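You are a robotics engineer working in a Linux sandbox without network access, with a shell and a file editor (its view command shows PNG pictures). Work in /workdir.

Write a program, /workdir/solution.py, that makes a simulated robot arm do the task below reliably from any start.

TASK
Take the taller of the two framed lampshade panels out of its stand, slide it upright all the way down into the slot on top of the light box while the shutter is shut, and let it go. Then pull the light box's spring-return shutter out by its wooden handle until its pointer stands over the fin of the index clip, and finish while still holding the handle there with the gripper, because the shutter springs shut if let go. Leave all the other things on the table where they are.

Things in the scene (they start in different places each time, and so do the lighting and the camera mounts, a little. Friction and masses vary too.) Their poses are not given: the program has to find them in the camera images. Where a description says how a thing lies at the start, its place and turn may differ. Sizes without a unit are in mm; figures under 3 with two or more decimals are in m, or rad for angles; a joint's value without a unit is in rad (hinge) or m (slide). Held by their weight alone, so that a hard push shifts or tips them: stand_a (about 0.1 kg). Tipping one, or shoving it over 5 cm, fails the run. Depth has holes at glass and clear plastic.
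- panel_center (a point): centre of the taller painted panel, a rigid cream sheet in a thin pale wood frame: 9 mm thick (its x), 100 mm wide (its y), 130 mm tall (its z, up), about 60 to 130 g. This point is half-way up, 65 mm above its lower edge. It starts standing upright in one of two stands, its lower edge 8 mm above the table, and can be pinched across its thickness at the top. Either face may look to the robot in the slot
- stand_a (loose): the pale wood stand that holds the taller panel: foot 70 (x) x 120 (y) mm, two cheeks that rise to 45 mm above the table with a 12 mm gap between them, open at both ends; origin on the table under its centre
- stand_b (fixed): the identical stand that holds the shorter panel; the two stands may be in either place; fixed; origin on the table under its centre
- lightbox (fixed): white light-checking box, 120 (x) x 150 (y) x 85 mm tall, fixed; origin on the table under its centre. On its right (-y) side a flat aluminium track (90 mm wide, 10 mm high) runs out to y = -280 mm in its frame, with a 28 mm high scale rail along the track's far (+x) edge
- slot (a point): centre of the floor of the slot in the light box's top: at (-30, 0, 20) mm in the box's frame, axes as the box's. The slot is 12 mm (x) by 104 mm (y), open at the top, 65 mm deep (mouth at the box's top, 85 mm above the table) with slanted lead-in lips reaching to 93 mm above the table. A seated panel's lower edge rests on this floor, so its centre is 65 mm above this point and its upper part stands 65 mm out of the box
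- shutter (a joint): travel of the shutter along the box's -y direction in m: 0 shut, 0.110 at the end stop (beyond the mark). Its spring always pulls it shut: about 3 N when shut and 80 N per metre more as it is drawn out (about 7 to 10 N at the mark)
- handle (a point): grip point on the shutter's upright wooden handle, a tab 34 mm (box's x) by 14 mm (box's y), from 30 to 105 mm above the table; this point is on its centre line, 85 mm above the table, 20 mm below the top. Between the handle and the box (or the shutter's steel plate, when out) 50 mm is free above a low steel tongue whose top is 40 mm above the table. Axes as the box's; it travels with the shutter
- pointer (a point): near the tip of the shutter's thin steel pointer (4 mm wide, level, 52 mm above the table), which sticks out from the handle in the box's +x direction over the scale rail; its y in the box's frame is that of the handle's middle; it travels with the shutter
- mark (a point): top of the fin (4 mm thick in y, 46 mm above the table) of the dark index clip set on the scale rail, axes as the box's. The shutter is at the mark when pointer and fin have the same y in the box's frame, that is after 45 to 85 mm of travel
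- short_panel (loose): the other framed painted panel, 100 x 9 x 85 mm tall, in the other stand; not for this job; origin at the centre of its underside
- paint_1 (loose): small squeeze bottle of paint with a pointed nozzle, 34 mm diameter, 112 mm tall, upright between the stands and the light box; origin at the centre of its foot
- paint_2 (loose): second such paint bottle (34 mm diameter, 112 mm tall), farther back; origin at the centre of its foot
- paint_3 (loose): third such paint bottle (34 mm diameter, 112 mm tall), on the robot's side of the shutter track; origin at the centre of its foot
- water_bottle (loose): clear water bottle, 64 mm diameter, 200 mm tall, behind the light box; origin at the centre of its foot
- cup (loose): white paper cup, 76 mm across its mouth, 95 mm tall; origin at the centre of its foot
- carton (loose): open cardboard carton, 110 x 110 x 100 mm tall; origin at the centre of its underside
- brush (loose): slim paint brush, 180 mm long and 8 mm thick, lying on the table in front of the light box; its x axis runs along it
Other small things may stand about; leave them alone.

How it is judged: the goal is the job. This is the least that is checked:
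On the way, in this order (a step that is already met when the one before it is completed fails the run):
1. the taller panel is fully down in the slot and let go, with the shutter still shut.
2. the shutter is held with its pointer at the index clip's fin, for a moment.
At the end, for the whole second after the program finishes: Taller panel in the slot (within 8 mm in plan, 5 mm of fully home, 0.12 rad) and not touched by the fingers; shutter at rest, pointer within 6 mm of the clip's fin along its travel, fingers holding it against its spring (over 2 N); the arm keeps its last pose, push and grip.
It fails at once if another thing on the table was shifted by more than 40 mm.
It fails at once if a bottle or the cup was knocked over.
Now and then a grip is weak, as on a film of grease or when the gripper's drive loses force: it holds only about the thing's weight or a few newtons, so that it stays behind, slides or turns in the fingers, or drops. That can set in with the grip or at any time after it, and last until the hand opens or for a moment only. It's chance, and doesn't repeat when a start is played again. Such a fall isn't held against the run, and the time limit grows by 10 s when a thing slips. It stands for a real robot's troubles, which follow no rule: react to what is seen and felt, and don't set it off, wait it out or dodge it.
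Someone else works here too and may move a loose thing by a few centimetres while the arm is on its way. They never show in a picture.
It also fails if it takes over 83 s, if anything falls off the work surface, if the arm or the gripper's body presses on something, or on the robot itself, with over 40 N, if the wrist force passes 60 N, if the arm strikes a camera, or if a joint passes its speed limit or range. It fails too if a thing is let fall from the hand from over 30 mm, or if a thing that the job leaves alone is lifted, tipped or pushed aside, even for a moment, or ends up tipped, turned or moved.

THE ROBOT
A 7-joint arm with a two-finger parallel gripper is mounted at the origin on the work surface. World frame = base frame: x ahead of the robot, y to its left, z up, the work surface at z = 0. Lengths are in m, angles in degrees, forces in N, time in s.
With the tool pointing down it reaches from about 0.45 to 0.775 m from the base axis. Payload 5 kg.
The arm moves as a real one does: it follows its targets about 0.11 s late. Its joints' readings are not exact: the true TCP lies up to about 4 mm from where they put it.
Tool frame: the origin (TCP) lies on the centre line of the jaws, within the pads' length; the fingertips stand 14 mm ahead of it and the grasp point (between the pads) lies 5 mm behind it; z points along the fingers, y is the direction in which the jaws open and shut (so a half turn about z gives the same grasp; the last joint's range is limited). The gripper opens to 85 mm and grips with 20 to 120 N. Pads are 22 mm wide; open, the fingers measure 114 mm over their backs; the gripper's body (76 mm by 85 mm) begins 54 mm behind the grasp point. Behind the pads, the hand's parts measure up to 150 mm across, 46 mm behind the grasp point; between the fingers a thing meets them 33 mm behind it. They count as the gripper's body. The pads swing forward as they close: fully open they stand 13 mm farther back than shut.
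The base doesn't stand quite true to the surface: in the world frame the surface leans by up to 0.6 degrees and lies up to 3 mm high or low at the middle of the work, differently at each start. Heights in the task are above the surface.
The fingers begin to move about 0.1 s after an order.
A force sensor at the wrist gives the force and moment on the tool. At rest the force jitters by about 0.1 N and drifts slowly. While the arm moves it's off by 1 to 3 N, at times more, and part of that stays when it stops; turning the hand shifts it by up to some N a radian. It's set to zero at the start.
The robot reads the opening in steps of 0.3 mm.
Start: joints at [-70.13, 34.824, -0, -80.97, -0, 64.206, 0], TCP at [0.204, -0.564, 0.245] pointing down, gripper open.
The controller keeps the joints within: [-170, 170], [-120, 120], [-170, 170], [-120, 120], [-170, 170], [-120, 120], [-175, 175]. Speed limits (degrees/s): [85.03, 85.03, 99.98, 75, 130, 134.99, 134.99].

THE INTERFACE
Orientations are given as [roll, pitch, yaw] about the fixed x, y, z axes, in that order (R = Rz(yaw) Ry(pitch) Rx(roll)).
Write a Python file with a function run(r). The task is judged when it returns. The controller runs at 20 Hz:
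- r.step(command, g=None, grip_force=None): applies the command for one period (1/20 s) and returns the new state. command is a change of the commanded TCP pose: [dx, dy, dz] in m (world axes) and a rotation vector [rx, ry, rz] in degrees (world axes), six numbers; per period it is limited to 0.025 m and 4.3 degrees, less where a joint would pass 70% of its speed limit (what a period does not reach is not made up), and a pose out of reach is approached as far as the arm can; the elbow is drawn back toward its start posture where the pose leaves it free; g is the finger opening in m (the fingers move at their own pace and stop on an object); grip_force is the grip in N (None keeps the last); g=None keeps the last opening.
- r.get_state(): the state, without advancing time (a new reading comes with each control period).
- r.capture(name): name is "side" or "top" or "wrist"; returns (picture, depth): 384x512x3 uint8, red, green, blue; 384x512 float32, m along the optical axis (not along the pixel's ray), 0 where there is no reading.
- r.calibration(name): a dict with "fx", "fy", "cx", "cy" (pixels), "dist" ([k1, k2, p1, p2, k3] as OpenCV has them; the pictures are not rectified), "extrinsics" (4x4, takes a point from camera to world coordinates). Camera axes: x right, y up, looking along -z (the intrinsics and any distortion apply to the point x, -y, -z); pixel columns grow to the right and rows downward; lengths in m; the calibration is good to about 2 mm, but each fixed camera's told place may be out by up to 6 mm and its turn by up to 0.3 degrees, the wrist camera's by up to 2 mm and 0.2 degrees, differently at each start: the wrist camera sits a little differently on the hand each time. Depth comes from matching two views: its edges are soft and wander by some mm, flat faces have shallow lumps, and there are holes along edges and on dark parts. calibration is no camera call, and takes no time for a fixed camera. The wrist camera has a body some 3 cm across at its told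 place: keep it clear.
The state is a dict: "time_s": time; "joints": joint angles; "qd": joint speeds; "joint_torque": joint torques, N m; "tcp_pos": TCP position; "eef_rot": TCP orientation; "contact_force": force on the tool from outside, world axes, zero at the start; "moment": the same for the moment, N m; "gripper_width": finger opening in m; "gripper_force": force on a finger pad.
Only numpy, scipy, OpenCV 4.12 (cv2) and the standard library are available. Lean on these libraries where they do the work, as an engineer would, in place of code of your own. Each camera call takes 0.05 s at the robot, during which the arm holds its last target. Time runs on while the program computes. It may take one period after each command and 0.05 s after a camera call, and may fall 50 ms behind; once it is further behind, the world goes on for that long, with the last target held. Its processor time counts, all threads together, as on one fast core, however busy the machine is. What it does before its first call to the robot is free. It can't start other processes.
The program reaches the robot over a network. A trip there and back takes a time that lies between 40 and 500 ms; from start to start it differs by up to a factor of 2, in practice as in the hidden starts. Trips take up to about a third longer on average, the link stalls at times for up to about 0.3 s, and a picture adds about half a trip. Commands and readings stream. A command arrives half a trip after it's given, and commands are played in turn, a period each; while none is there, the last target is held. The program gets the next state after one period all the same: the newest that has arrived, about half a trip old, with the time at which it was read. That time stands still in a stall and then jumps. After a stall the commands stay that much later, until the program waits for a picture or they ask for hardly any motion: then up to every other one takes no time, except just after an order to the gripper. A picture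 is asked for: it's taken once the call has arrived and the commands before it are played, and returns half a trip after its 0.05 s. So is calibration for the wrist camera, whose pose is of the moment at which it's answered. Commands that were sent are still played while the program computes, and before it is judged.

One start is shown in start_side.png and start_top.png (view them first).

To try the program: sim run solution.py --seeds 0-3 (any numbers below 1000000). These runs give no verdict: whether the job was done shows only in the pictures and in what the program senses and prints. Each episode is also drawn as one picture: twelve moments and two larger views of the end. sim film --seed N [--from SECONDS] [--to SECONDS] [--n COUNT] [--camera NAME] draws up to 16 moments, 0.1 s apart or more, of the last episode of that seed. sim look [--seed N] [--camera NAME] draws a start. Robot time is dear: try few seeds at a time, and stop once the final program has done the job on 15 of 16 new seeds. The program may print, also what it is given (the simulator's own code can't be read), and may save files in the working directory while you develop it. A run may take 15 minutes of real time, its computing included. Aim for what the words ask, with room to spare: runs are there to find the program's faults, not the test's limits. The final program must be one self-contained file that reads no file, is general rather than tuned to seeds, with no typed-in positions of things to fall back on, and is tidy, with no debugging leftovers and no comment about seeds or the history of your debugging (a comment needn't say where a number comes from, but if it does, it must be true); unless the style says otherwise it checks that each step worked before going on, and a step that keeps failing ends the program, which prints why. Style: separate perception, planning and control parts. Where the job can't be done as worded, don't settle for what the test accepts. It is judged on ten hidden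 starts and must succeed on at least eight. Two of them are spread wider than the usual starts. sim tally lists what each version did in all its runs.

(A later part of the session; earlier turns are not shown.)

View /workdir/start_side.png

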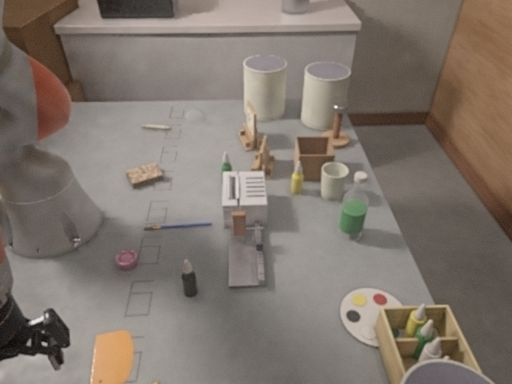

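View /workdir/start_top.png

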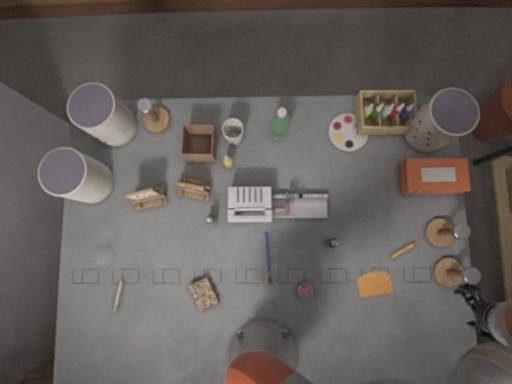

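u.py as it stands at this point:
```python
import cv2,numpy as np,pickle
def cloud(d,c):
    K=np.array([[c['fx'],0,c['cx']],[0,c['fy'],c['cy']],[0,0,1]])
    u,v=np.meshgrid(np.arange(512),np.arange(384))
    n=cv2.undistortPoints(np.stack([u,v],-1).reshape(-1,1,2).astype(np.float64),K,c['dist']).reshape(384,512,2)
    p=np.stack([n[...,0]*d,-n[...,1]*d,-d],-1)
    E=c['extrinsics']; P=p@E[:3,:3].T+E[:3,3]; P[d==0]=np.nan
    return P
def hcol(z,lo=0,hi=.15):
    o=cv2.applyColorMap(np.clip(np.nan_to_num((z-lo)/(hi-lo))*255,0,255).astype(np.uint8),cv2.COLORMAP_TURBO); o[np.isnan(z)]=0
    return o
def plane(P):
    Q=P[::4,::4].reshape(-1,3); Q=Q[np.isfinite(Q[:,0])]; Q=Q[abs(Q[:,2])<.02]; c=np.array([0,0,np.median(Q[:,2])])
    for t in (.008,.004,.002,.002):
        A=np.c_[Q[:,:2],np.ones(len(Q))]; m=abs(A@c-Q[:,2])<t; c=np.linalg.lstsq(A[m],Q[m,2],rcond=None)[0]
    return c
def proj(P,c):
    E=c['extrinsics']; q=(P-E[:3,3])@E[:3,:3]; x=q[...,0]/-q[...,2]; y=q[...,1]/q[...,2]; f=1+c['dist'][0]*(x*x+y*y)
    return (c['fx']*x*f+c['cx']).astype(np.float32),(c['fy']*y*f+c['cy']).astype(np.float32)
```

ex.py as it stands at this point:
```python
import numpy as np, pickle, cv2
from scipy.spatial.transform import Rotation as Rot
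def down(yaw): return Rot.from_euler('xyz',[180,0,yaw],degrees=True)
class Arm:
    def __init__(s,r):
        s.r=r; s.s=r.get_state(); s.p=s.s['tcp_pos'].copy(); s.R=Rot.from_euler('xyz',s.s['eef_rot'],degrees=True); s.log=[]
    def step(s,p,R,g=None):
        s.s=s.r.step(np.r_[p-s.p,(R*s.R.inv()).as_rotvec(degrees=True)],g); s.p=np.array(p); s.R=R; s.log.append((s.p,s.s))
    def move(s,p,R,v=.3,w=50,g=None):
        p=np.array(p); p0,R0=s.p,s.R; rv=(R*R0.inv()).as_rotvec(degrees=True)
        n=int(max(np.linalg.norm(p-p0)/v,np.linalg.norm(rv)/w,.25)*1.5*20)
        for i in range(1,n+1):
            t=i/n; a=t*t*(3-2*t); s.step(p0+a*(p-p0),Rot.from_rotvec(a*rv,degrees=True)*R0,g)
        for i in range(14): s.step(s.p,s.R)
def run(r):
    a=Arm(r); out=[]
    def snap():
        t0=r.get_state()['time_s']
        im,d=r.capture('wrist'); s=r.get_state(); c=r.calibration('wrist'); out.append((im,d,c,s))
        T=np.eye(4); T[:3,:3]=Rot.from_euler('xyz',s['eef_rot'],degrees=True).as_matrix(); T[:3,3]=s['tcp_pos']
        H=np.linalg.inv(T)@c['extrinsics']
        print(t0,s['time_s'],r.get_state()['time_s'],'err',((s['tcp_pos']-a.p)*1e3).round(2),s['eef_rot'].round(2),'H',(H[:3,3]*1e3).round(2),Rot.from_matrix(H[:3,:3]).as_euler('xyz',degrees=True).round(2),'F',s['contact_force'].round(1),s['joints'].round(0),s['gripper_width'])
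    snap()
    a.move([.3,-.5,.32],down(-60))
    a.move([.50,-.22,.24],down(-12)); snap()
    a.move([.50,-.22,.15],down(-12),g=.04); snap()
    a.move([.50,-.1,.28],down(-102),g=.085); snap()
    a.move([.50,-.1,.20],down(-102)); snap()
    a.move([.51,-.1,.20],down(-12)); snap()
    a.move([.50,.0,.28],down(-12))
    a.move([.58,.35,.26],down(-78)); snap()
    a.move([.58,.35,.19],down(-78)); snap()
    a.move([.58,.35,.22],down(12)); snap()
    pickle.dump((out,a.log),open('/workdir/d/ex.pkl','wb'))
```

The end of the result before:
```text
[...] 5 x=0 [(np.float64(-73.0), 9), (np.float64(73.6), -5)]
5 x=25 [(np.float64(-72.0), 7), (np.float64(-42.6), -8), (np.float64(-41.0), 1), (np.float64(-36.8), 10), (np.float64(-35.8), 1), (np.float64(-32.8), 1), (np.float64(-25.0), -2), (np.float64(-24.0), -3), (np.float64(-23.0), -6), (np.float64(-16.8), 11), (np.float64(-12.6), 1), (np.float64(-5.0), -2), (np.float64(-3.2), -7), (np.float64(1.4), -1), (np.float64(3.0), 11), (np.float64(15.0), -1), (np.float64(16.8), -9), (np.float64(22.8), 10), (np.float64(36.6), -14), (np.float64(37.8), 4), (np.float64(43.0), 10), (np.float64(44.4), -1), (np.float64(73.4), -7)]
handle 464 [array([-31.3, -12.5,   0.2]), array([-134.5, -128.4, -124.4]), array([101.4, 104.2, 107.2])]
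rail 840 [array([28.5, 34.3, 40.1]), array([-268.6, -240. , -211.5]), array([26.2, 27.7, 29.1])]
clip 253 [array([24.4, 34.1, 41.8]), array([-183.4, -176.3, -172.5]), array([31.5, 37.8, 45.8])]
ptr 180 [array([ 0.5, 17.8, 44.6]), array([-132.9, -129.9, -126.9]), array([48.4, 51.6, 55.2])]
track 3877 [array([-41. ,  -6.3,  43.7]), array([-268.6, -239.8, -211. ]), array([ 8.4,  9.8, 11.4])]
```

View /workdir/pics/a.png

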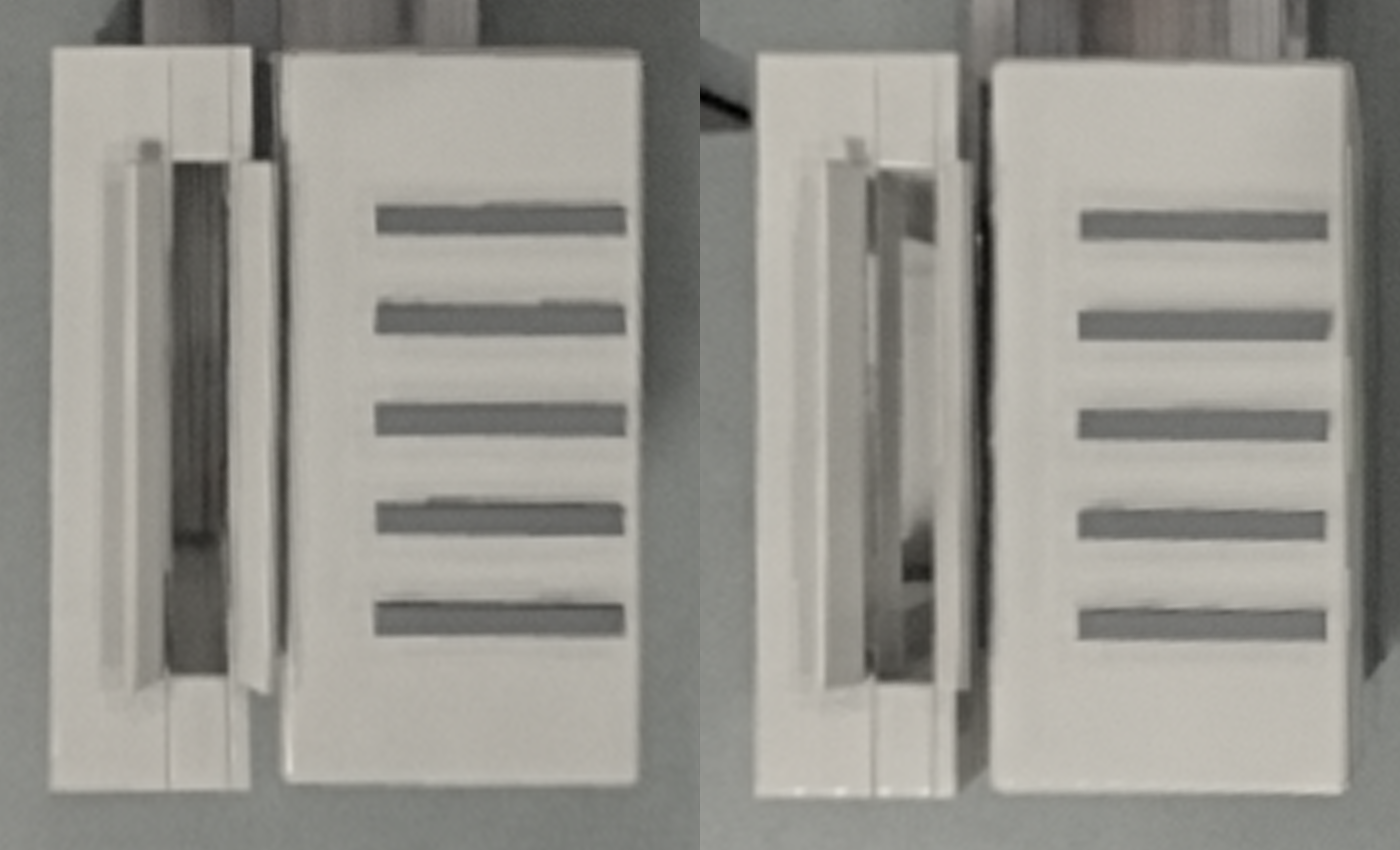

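```bash
cd /workdir; cat > v.py <<'E'
from u import *
o,log=pickle.load(open('d/ex.pkl','rb'))
for i in (6,7,8):
    im,d,c,s=o[i]; P=cloud(d,c); pl=plane(P); h=P[...,2]-P[...,0]*pl[0]-P[...,1]*pl[1]-pl[2]
    m=(abs(h-.137)<.005)&(np.hypot(P[...,0]-.58,P[...,1]-.35)<.09)
    Q=P[m][:,:2]*1e3; mu=Q.mean(0); w,V=np.linalg.eigh(np.cov(Q.T)); a=V[:,1]*np.sign(V[1,1]); t=(Q-mu)@a; n=(Q-mu)@V[:,0]
    lo,hi=np.percentile(t,[1,99]); print(mu+a*(lo+hi)/2,hi-lo,np.percentile(n,[2,98]),np.degrees(np.arctan2(a[1],a[0])),np.median(h[m]),np.median(P[m][:,2]))
cv2.imwrite('pics/a.png',np.hstack([cv2.resize(o[7][0][120:330,190:330,::-1],None,fx=4,fy=4,interpolation=cv2.INTER_CUBIC),cv2.resize(o[8][0][80:290,160:330,::-1],None,fx=4,fy=4,interpolation=cv2.INTER_CUBIC)]))
E
python3 v.py
```

View /workdir/pics/a.png

```text
[564.83389594 367.08717015] 95.78433098534032 [-3.22796228  3.37703491] 102.08752004765115 0.1366145182152346 0.1463362828359934
[564.48057673 367.8177516 ] 97.39802710744095 [-3.75728895  3.71034853] 102.13584862819994 0.13681288586854087 0.14615837467450762
[567.07265134 368.64209899] 95.02606202436624 [-3.4842337   5.35893075] 102.44461857258415 0.13656951423848981 0.146022056918659
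```

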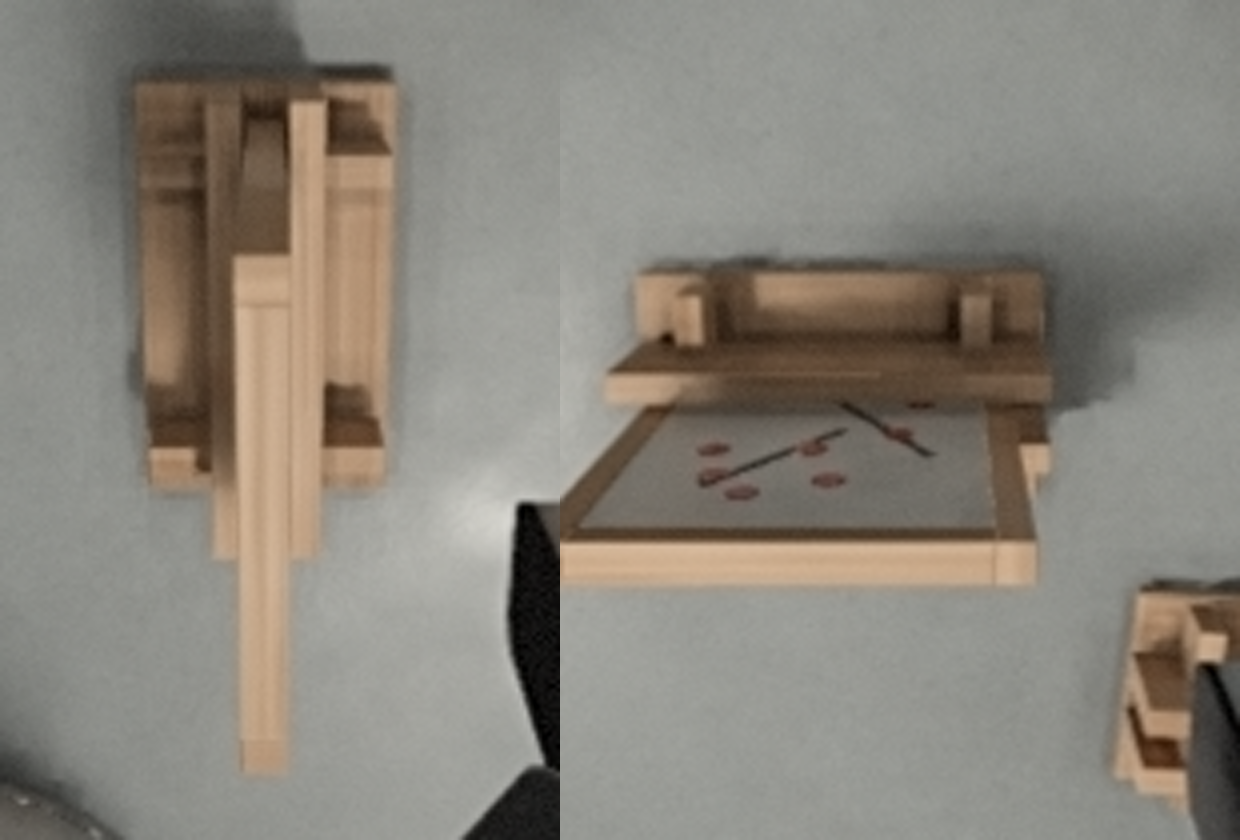

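```bash
cd /workdir; python3 - <<'E'
s=open('ex.py').read()
a=s.index("    a.move([.3,-.5"); 
s=s[:a]+'''
    def st(n):
        r.calibration('wrist'); s=r.get_state(); print(n,s['time_s'],((s['tcp_pos']-a.p)*1e3).round(2),s['contact_force'].round(1),s['moment'].round(3),round(s['gripper_width'],4),round(s['gripper_force'],1))
    a.move([.5,-.1,.28],down(-78),g=.035)
    a.move([.5645,.368,.2],down(-77.9)); snap()
    a.move([.5645,.368,.1465-.023],down(-77.9),v=.1); snap()
    for i in range(20):
        s=r.step([0]*6,0.0,40); print(s['time_s'],round(s['gripper_width'],4),round(s['gripper_force'],1),s['contact_force'].round(1))
    snap()
    a.move([.5645,.368,.1435],down(-77.9),v=.1); snap(); st('lift')
    a.move([.5645,.368,.26],down(-77.9),v=.15); snap(); st('lift')
    x,y=.4872,-.1041
    a.move([x,y,.26],down(-101.1)); snap()
    z0=.0065+.107
    a.move([x,y,z0+.103],down(-101.1),v=.1); snap(); st('hover')
    for h in (.09,.086,.083):
        a.move([x,y,z0+h],down(-101.1),v=.05); st(h)
    snap()
    if r.get_state()['contact_force'][2]<5:
      for h in (.05,.023,.021,.020,.019,.018,.017):
        a.move([x,y,z0+h],down(-101.1),v=.05); st(h)
        if r.get_state()['contact_force'][2]>15: break
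      snap()
      a.move(a.p,a.R,g=.035); st('open'); snap()
      a.move([x,y,.22],a.R,v=.1); snap()
      c,sn=np.cos(np.radians(-11.1)),np.sin(np.radians(-11.1))
      B=lambda X,Y,Z:[.5162+c*X-sn*Y,-.1108+sn*X+c*Y,Z+.0065]
      a.move(B(-.015,-.13,.19),down(-11.1)); snap()
      a.move(B(-.015,-.13,.08),down(-11.1),v=.1); snap()
      for i in range(15): r.step([0]*6,0.0,40)
      st('grip'); snap()
      a.move(B(-.015,-.177,.08),down(-11.1),v=.05); st('pull'); snap()
    pickle.dump((out,a.log),open('/workdir/d/ex2.pkl','wb'))
'''
open('ex2.py','w').write(s)
E
sim run ex2.py --seeds 0 | cut -c1-230
cat > v.py <<'E'
from u import *
o,log=pickle.load(open('d/ex2.pkl','rb'))
t=[np.hstack([im[...,::-1],hcol(cloud(d,c)[...,2],s['tcp_pos'][2]-.13,s['tcp_pos'][2]+.04)])for im,d,c,s in o[1:]]
t=[np.hstack([x[:,130:380],x[:,642:892]]) for x in t]
while len(t)%4: t.append(t[0]*0)
cv2.imwrite('pics/a.png',np.vstack([np.hstack(t[i:i+4]) for i in range(0,len(t),4)]))
E
python3 v.py
```

View /workdir/pics/a.png

```text
seed 0: ran (46.91 s)
  peaks (forces smoothed over 0.04 s; joint_speed as a share of its limit): {'wrist_N': 31.43, 'joint_speed': 0.42}
  printed:
    0.0 0.15 0.2583 err [-0.04  0.04 -0.03] [180.     0.   -70.13] H [  77.75   13.97 -129.41] [ 1.6245e+02 -1.0000e-02  8.9930e+01] F [ 0.   0.1 -0. ] [-70.  35.   0. -81.  -0.  64.   0.] 0.08552599999999999
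    6.7583 6.975 7.075 err [-0.02  0.05 -0.  ] [-1.80e+02  1.00e-02 -7.79e+01] H [  77.75   13.98 -129.38] [162.45  -0.    89.93] F [ 0.4  0.  -0.1] [ 31.  47.   4. -67.  -4.  66. 113.] 0.035013999999999997
    8.875 9.0833 9.175 err [-0.02 -0.01 -0.02] [180.    0.  -77.9] H [  77.7    13.98 -129.39] [ 1.6244e+02 -1.0000e-02  8.9920e+01] F [ 0.2 -0.   0.1] [ 32.  52.   2. -69.  -2.  59. 112.] 0.035013999999999997
    9.2333 0.035 0.0 [ 0.2 -0.1  0.1]
    9.275 0.035 0.0 [0.3 0.  0.2]
    9.325 0.035 0.0 [ 0.3 -0.   0.1]
    9.375 0.035 0.0 [ 0.3 -0.   0.1]
    9.425 0.029 0.0 [ 0.3 -0.   0.1]
    9.45 0.0255 0.0 [ 0.3 -0.1  0. ]
    9.525 0.0143 0.0 [ 0.3 -0.1  0. ]
    9.575 0.0086 40.4 [ 0.7 -0.2  0.3]
    9.625 0.0086 40.8 [0.6 0.1 1.2]
    9.675 0.0086 40.8 [ 0.4 -0.1  1.1]
    9.725 0.0086 40.8 [0.4 0.  1. ]
    9.775 0.0086 40.8 [ 0.4 -0.   1.2]
    9.825 0.0086 40.8 [ 0.5 -0.   1.1]
    9.875 0.0086 40.8 [0.4 0.  1.1]
    9.925 0.0086 40.8 [ 0.6 -0.   1.1]
    9.9833 0.0086 40.8 [0.4 0.  1.2]
    10.025 0.0086 40.8 [0.4 0.  1. ]
    10.075 0.0086 40.8 [ 0.3 -0.   1.3]
    10.125 0.0086 40.8 [0.4 0.  1.2]
    10.175 0.0086 40.8 [ 0.5 -0.1  1.2]
    10.175 10.425 10.525 err [0.02 0.03 0.05] [-1.7999e+02  1.0000e-02 -7.7900e+01] H [  77.73   13.97 -129.38] [ 1.6244e+02 -1.0000e-02  8.9920e+01] F [ 0.5 -0.1  1.3] [ 32.  52.   1. -69.  -1.  59. 112.] 0.00861
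    11.5833 11.7833 11.8833 err [-0.08  0.03 -0.12] [179.99   0.   -77.89] H [  77.78   13.96 -129.43] [ 1.6245e+02 -1.0000e-02  8.9930e+01] F [ 0.4 -0.  -1.3] [ 33.  51.   1. -69.  -1.  61. 111.] 0.00861
    lift 11.9917 [-0.06  0.02 -0.07] [ 0.3  0.  -1.3] [-0.001 -0.008 -0.   ] 0.0086 40.4
    13.8417 14.05 14.15 err [-0.07  0.   -0.11] [179.99   0.   -77.9 ] H [  77.75   13.97 -129.42] [ 1.6244e+02 -1.0000e-02  8.9930e+01] F [ 0.1  0.  -1.2] [ 33.  44.   0. -63.  -0.  73. 111.] 0.00861
    lift 14.2667 [-0.06 -0.   -0.08] [ 0.  -0.1 -1.1] [ 0.003 -0.015  0.002] 0.0086 40.4
    17.325 17.5917 17.6917 err [-0.04  0.04 -0.06] [ 1.7999e+02  1.0000e-02 -1.0110e+02] H [  77.76   13.99 -129.39] [ 1.6245e+02 -1.0000e-02  8.9930e+01] F [ 1.4 -0.5 -1.2] [ -7.  22.  -7. -99.   3.  59.  87.] 0.00861
    19.0417 19.25 19.3417 err [-0.04  0.01 -0.02] [ 1.7999e+02  1.0000e-02 -1.0110e+02] H [  77.74   13.99 -129.36] [ 1.6244e+02 -1.0000e-02  8.9930e+01] F [ 1.2 -0.5 -1. ] [  -9.   25.   -4. -102.    2.   53.   87.] 0.00861
    hover 19.4417 [-0.09  0.   -0.08] [ 1.2 -0.4 -1.1] [-0.019 -0.043 -0.   ] 0.0086 40.4
    0.09 20.6 [-0.04  0.05 -0.07] [ 1.3 -0.5 -1.1] [-0.019 -0.046 -0.003] 0.0086 40.4
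    0.086 21.7583 [-0.05  0.04 -0.05] [ 1.2 -0.4 -1. ] [-0.017 -0.045  0.002] 0.0086 40.4
    0.083 22.925 [-0.08  0.   -0.05] [ 1.3 -0.4 -1. ] [-0.01  -0.046  0.002] 0.0086 40.4
    22.925 23.1167 23.2167 err [-0.06 -0.02 -0.05] [ 1.7999e+02  1.0000e-02 -1.0111e+02] H [  77.7    13.97 -129.39] [ 1.6245e+02 -1.0000e-02  8.9920e+01] F [ 1.3 -0.4 -1.1] [ -11.   27.   -1. -103.    1.   51.   88.] 0.00861
    0.05 25.0083 [-0.03  0.07 -0.04] [ 1.1 -0.4 -1. ] [-0.019 -0.046  0.005] 0.0086 40.4
    0.023 26.6083 [-0.07  0.05 -0.06] [ 1.3 -0.6 -1. ] [-0.016 -0.047  0.002] 0.0086 40.4
    0.021 27.7917 [-0.04  0.02 -0.04] [ 1.4 -0.5 -1.1] [-0.017 -0.051  0.004] 0.0086 40.4
    0.02 28.9833 [-0.08  0.05 -0.07] [ 1.4 -0.5 -1.1] [-0.015 -0.05  -0.002] 0.0086 40.4
    0.019 30.1417 [-0.06  0.03 -0.06] [ 1.3 -0.5 -1.2] [-0.015 -0.047  0.003] 0.0086 40.4
    0.018 31.3333 [ 0.34 -0.05  0.67] [-2.9  0.7 31.2] [ 0.267  1.263 -0.005] 0.0086 45.2
    31.3333 31.5333 31.65 err [ 0.34 -0.02  0.7 ] [-1.7996e+02  1.0000e-02 -1.0109e+02] H [  77.76   13.98 -129.36] [ 1.6245e+02 -1.0000e-02  8.9930e+01] F [-2.8  0.6 31.2] [ -12.   33.   -0. -105.    0.   42.   89.] 0.00861
    open 32.8083 [-0.03  0.03 -0.04] [ 1.3 -0.4  0. ] [-0.014 -0.047  0.003] 0.035 0.0
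    32.8083 33.0 33.1 err [-0.05  0.03 -0.04] [ 1.7999e+02  1.0000e-02 -1.0110e+02] H [  77.73   13.96 -129.41] [ 1.6245e+02 -1.0000e-02  8.9920e+01] F [ 1.4 -0.5  0.2] [ -12.   33.   -0. -105.    0.   42.   89.] 0.035013999999999
    35.1 35.3083 35.4167 err [-0.02  0.02 -0.03] [ 1.800e+02  1.000e-02 -1.011e+02] H [  77.73   13.99 -129.4 ] [ 1.6245e+02 -1.0000e-02  8.9930e+01] F [ 1.1 -0.4  0.2] [ -12.   25.   -0. -102.    0.   54.   89.] 0.035013999999999
    38.8167 39.0167 39.125 err [-0.05  0.02 -0.02] [ 1.80e+02  1.00e-02 -1.11e+01] H [  77.75   13.97 -129.4 ] [ 1.6245e+02 -1.0000e-02  8.9930e+01] F [-2.3 -0.7  0.1] [-33.  31.   9. -97.  -6.  53. -11.] 0.035013999999999997
    41.4667 41.6833 41.7833 err [-0.06  0.01 -0.04] [ 1.80e+02  1.00e-02 -1.11e+01] H [  77.76   13.95 -129.41] [ 1.6245e+02 -1.0000e-02  8.9930e+01] F [-2.6 -0.6  0.2] [-29.  41.   3. -99.  -3.  40. -13.] 0.035013999999999997
    grip 42.65 [0.04 0.24 0.08] [-2.9  2.3  4.4] [0.729 0.12  0.083] 0.0135 43.3
    42.65 42.8417 42.95 err [0.05 0.24 0.07] [-1.7999e+02  1.0000e-02 -1.1080e+01] H [  77.72   14.   -129.37] [ 1.6244e+02 -1.0000e-02  8.9930e+01] F [-2.9  2.4  4.5] [-28.  41.   2. -99.  -3.  40. -13.] 0.013489
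    pull 45.2583 [-0.03  0.61 -0.08] [-2.5  6.7  1.4] [1.484 0.04  0.072] 0.0135 42.9
    45.2583 45.4583 45.5583 err [-0.04  0.59 -0.1 ] [-1.7996e+02  4.0000e-02 -1.1070e+01] H [  77.72   14.   -129.39] [ 1.6244e+02 -1.0000e-02  8.9930e+01] F [-2.6  6.7  1.4] [-32.  42.   1. -97.  -1.  41. -19.] 0.013489
seed 0 drawn, picture: /workdir/pics/film_3_0.png
1 run
```

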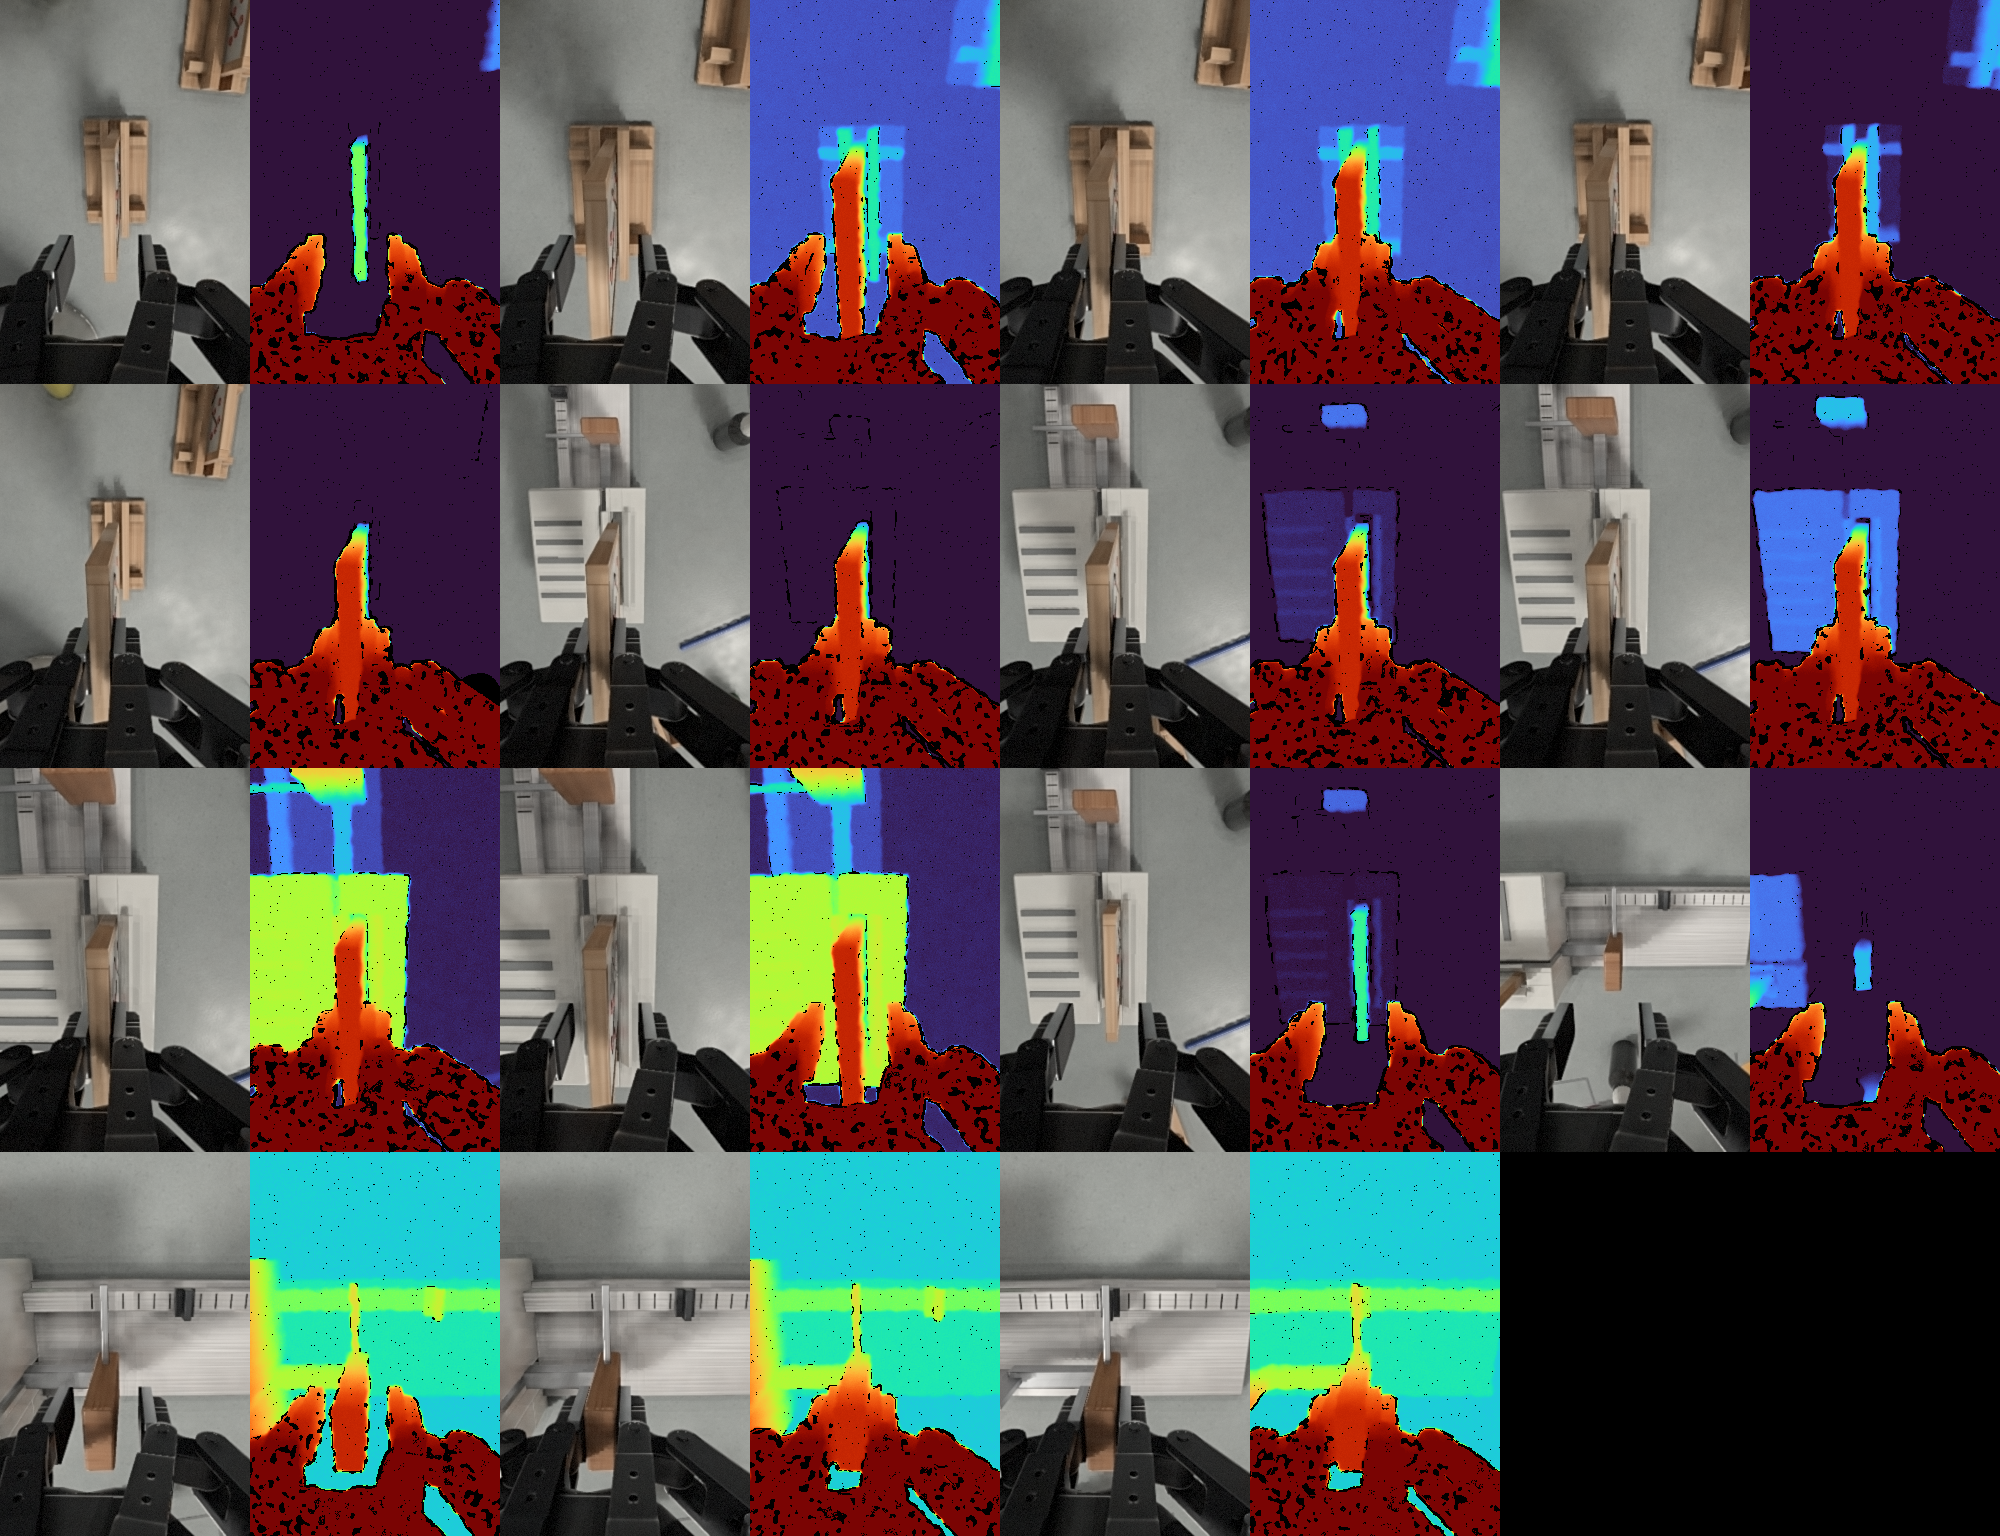

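```bash
cd /workdir; cat > v.py <<'E'
from u import *
from scipy.spatial.transform import Rotation as Rot
o,log=pickle.load(open('d/ex2.pkl','rb'))
Z=lambda a:cv2.resize(a,None,fx=6,fy=6,interpolation=cv2.INTER_CUBIC)
T=[]
for i in (4,5,7):
    im=o[i][0][115:255,200:275]; lab=cv2.cvtColor(im,cv2.COLOR_RGB2LAB).astype(float); f=im.astype(float)
    w=(f[...,0]-f[...,2])/(f[...,0]+f[...,2])
    T.append(np.vstack([Z(im[...,::-1]),Z(hcol(w,-.05,.4))]))
T.append(np.vstack([Z(o[15][0][110:250,200:275,::-1]),Z(o[14][0][110:250,280:355,::-1])]))
cv2.imwrite('pics/a.png',np.hstack(T))
for i in (3,4,5,7,9):
    im,d,c,s=o[i]; P=cloud(d,c); Q=(P-s['tcp_pos'])@Rot.from_euler('xyz',s['eef_rot'],degrees=True).as_matrix()*1e3
    m=(abs(Q[...,1]-0)<2.5)&(abs(Q[...,2]+23)<5)&(Q[...,0]<44)&(Q[...,0]>-45)
    print(i,m.sum(),np.polyfit(Q[m][:,0],Q[m][:,2],1),[np.median(Q[m&(abs(Q[...,0]-x)<4)][:,2]).round(1) for x in range(-40,45,10)])
    print([ (np.median(Q[(abs(Q[...,2]-z)<5)&(abs(Q[...,1])<4)&(Q[...,0]>40)][:,0]).round(1)) for z in range(-10,110,15)])
E
python3 v.py 2>&1 | sed 's/np.float64//g'
```

View /workdir/pics/a.png

```text
/workdir/v.py:8: RuntimeWarning: invalid value encountered in divide
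  w=(f[...,0]-f[...,2])/(f[...,0]+f[...,2])
numpy/_core/fromnumeric.py:3860: RuntimeWarning: Mean of empty slice.
  return _methods._mean(a, axis=axis, dtype=dtype,
numpy/_core/_methods.py:144: RuntimeWarning: invalid value encountered in scalar divide
  ret = ret.dtype.type(ret / rcount)
3 1638 [ 2.21903229e-03 -2.26621541e+01] [(nan), (-22.5), (-22.7), (-22.7), (-22.8), (-22.6), (-22.6), (-22.6), (-22.6)]
[(48.2), (48.5), (48.3), (48.3), (48.4), (48.5), (48.3), (48.4)]
4 1657 [ 3.25808482e-03 -2.27190652e+01] [(nan), (-22.5), (-22.7), (-22.8), (-22.8), (-22.6), (-22.6), (-22.6), (-22.6)]
[(47.9), (48.0), (48.4), (48.5), (48.4), (48.2), (48.0), (47.7)]
5 1645 [ 4.03711566e-03 -2.26946267e+01] [(nan), (-22.7), (-22.7), (-22.8), (-22.7), (-22.6), (-22.6), (-22.6), (-22.5)]
[(48.1), (48.2), (48.2), (47.9), (48.1), (47.9), (47.4), (47.2)]
7 1648 [ 4.93998998e-03 -2.27153024e+01] [(nan), (-22.4), (-22.8), (-22.8), (-22.8), (-22.6), (-22.6), (-22.5), (-22.6)]
[(48.1), (48.2), (48.1), (47.7), (48.2), (48.1), (47.7), (47.5)]
9 1649 [ 2.54814638e-03 -2.27736851e+01] [(nan), (-22.7), (-22.7), (-22.8), (-22.8), (-22.8), (-22.8), (-22.7), (-22.6)]
[(48.1), (48.2), (122.7), (122.3), (74.4), (122.7), (122.9), (123.5)]
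```

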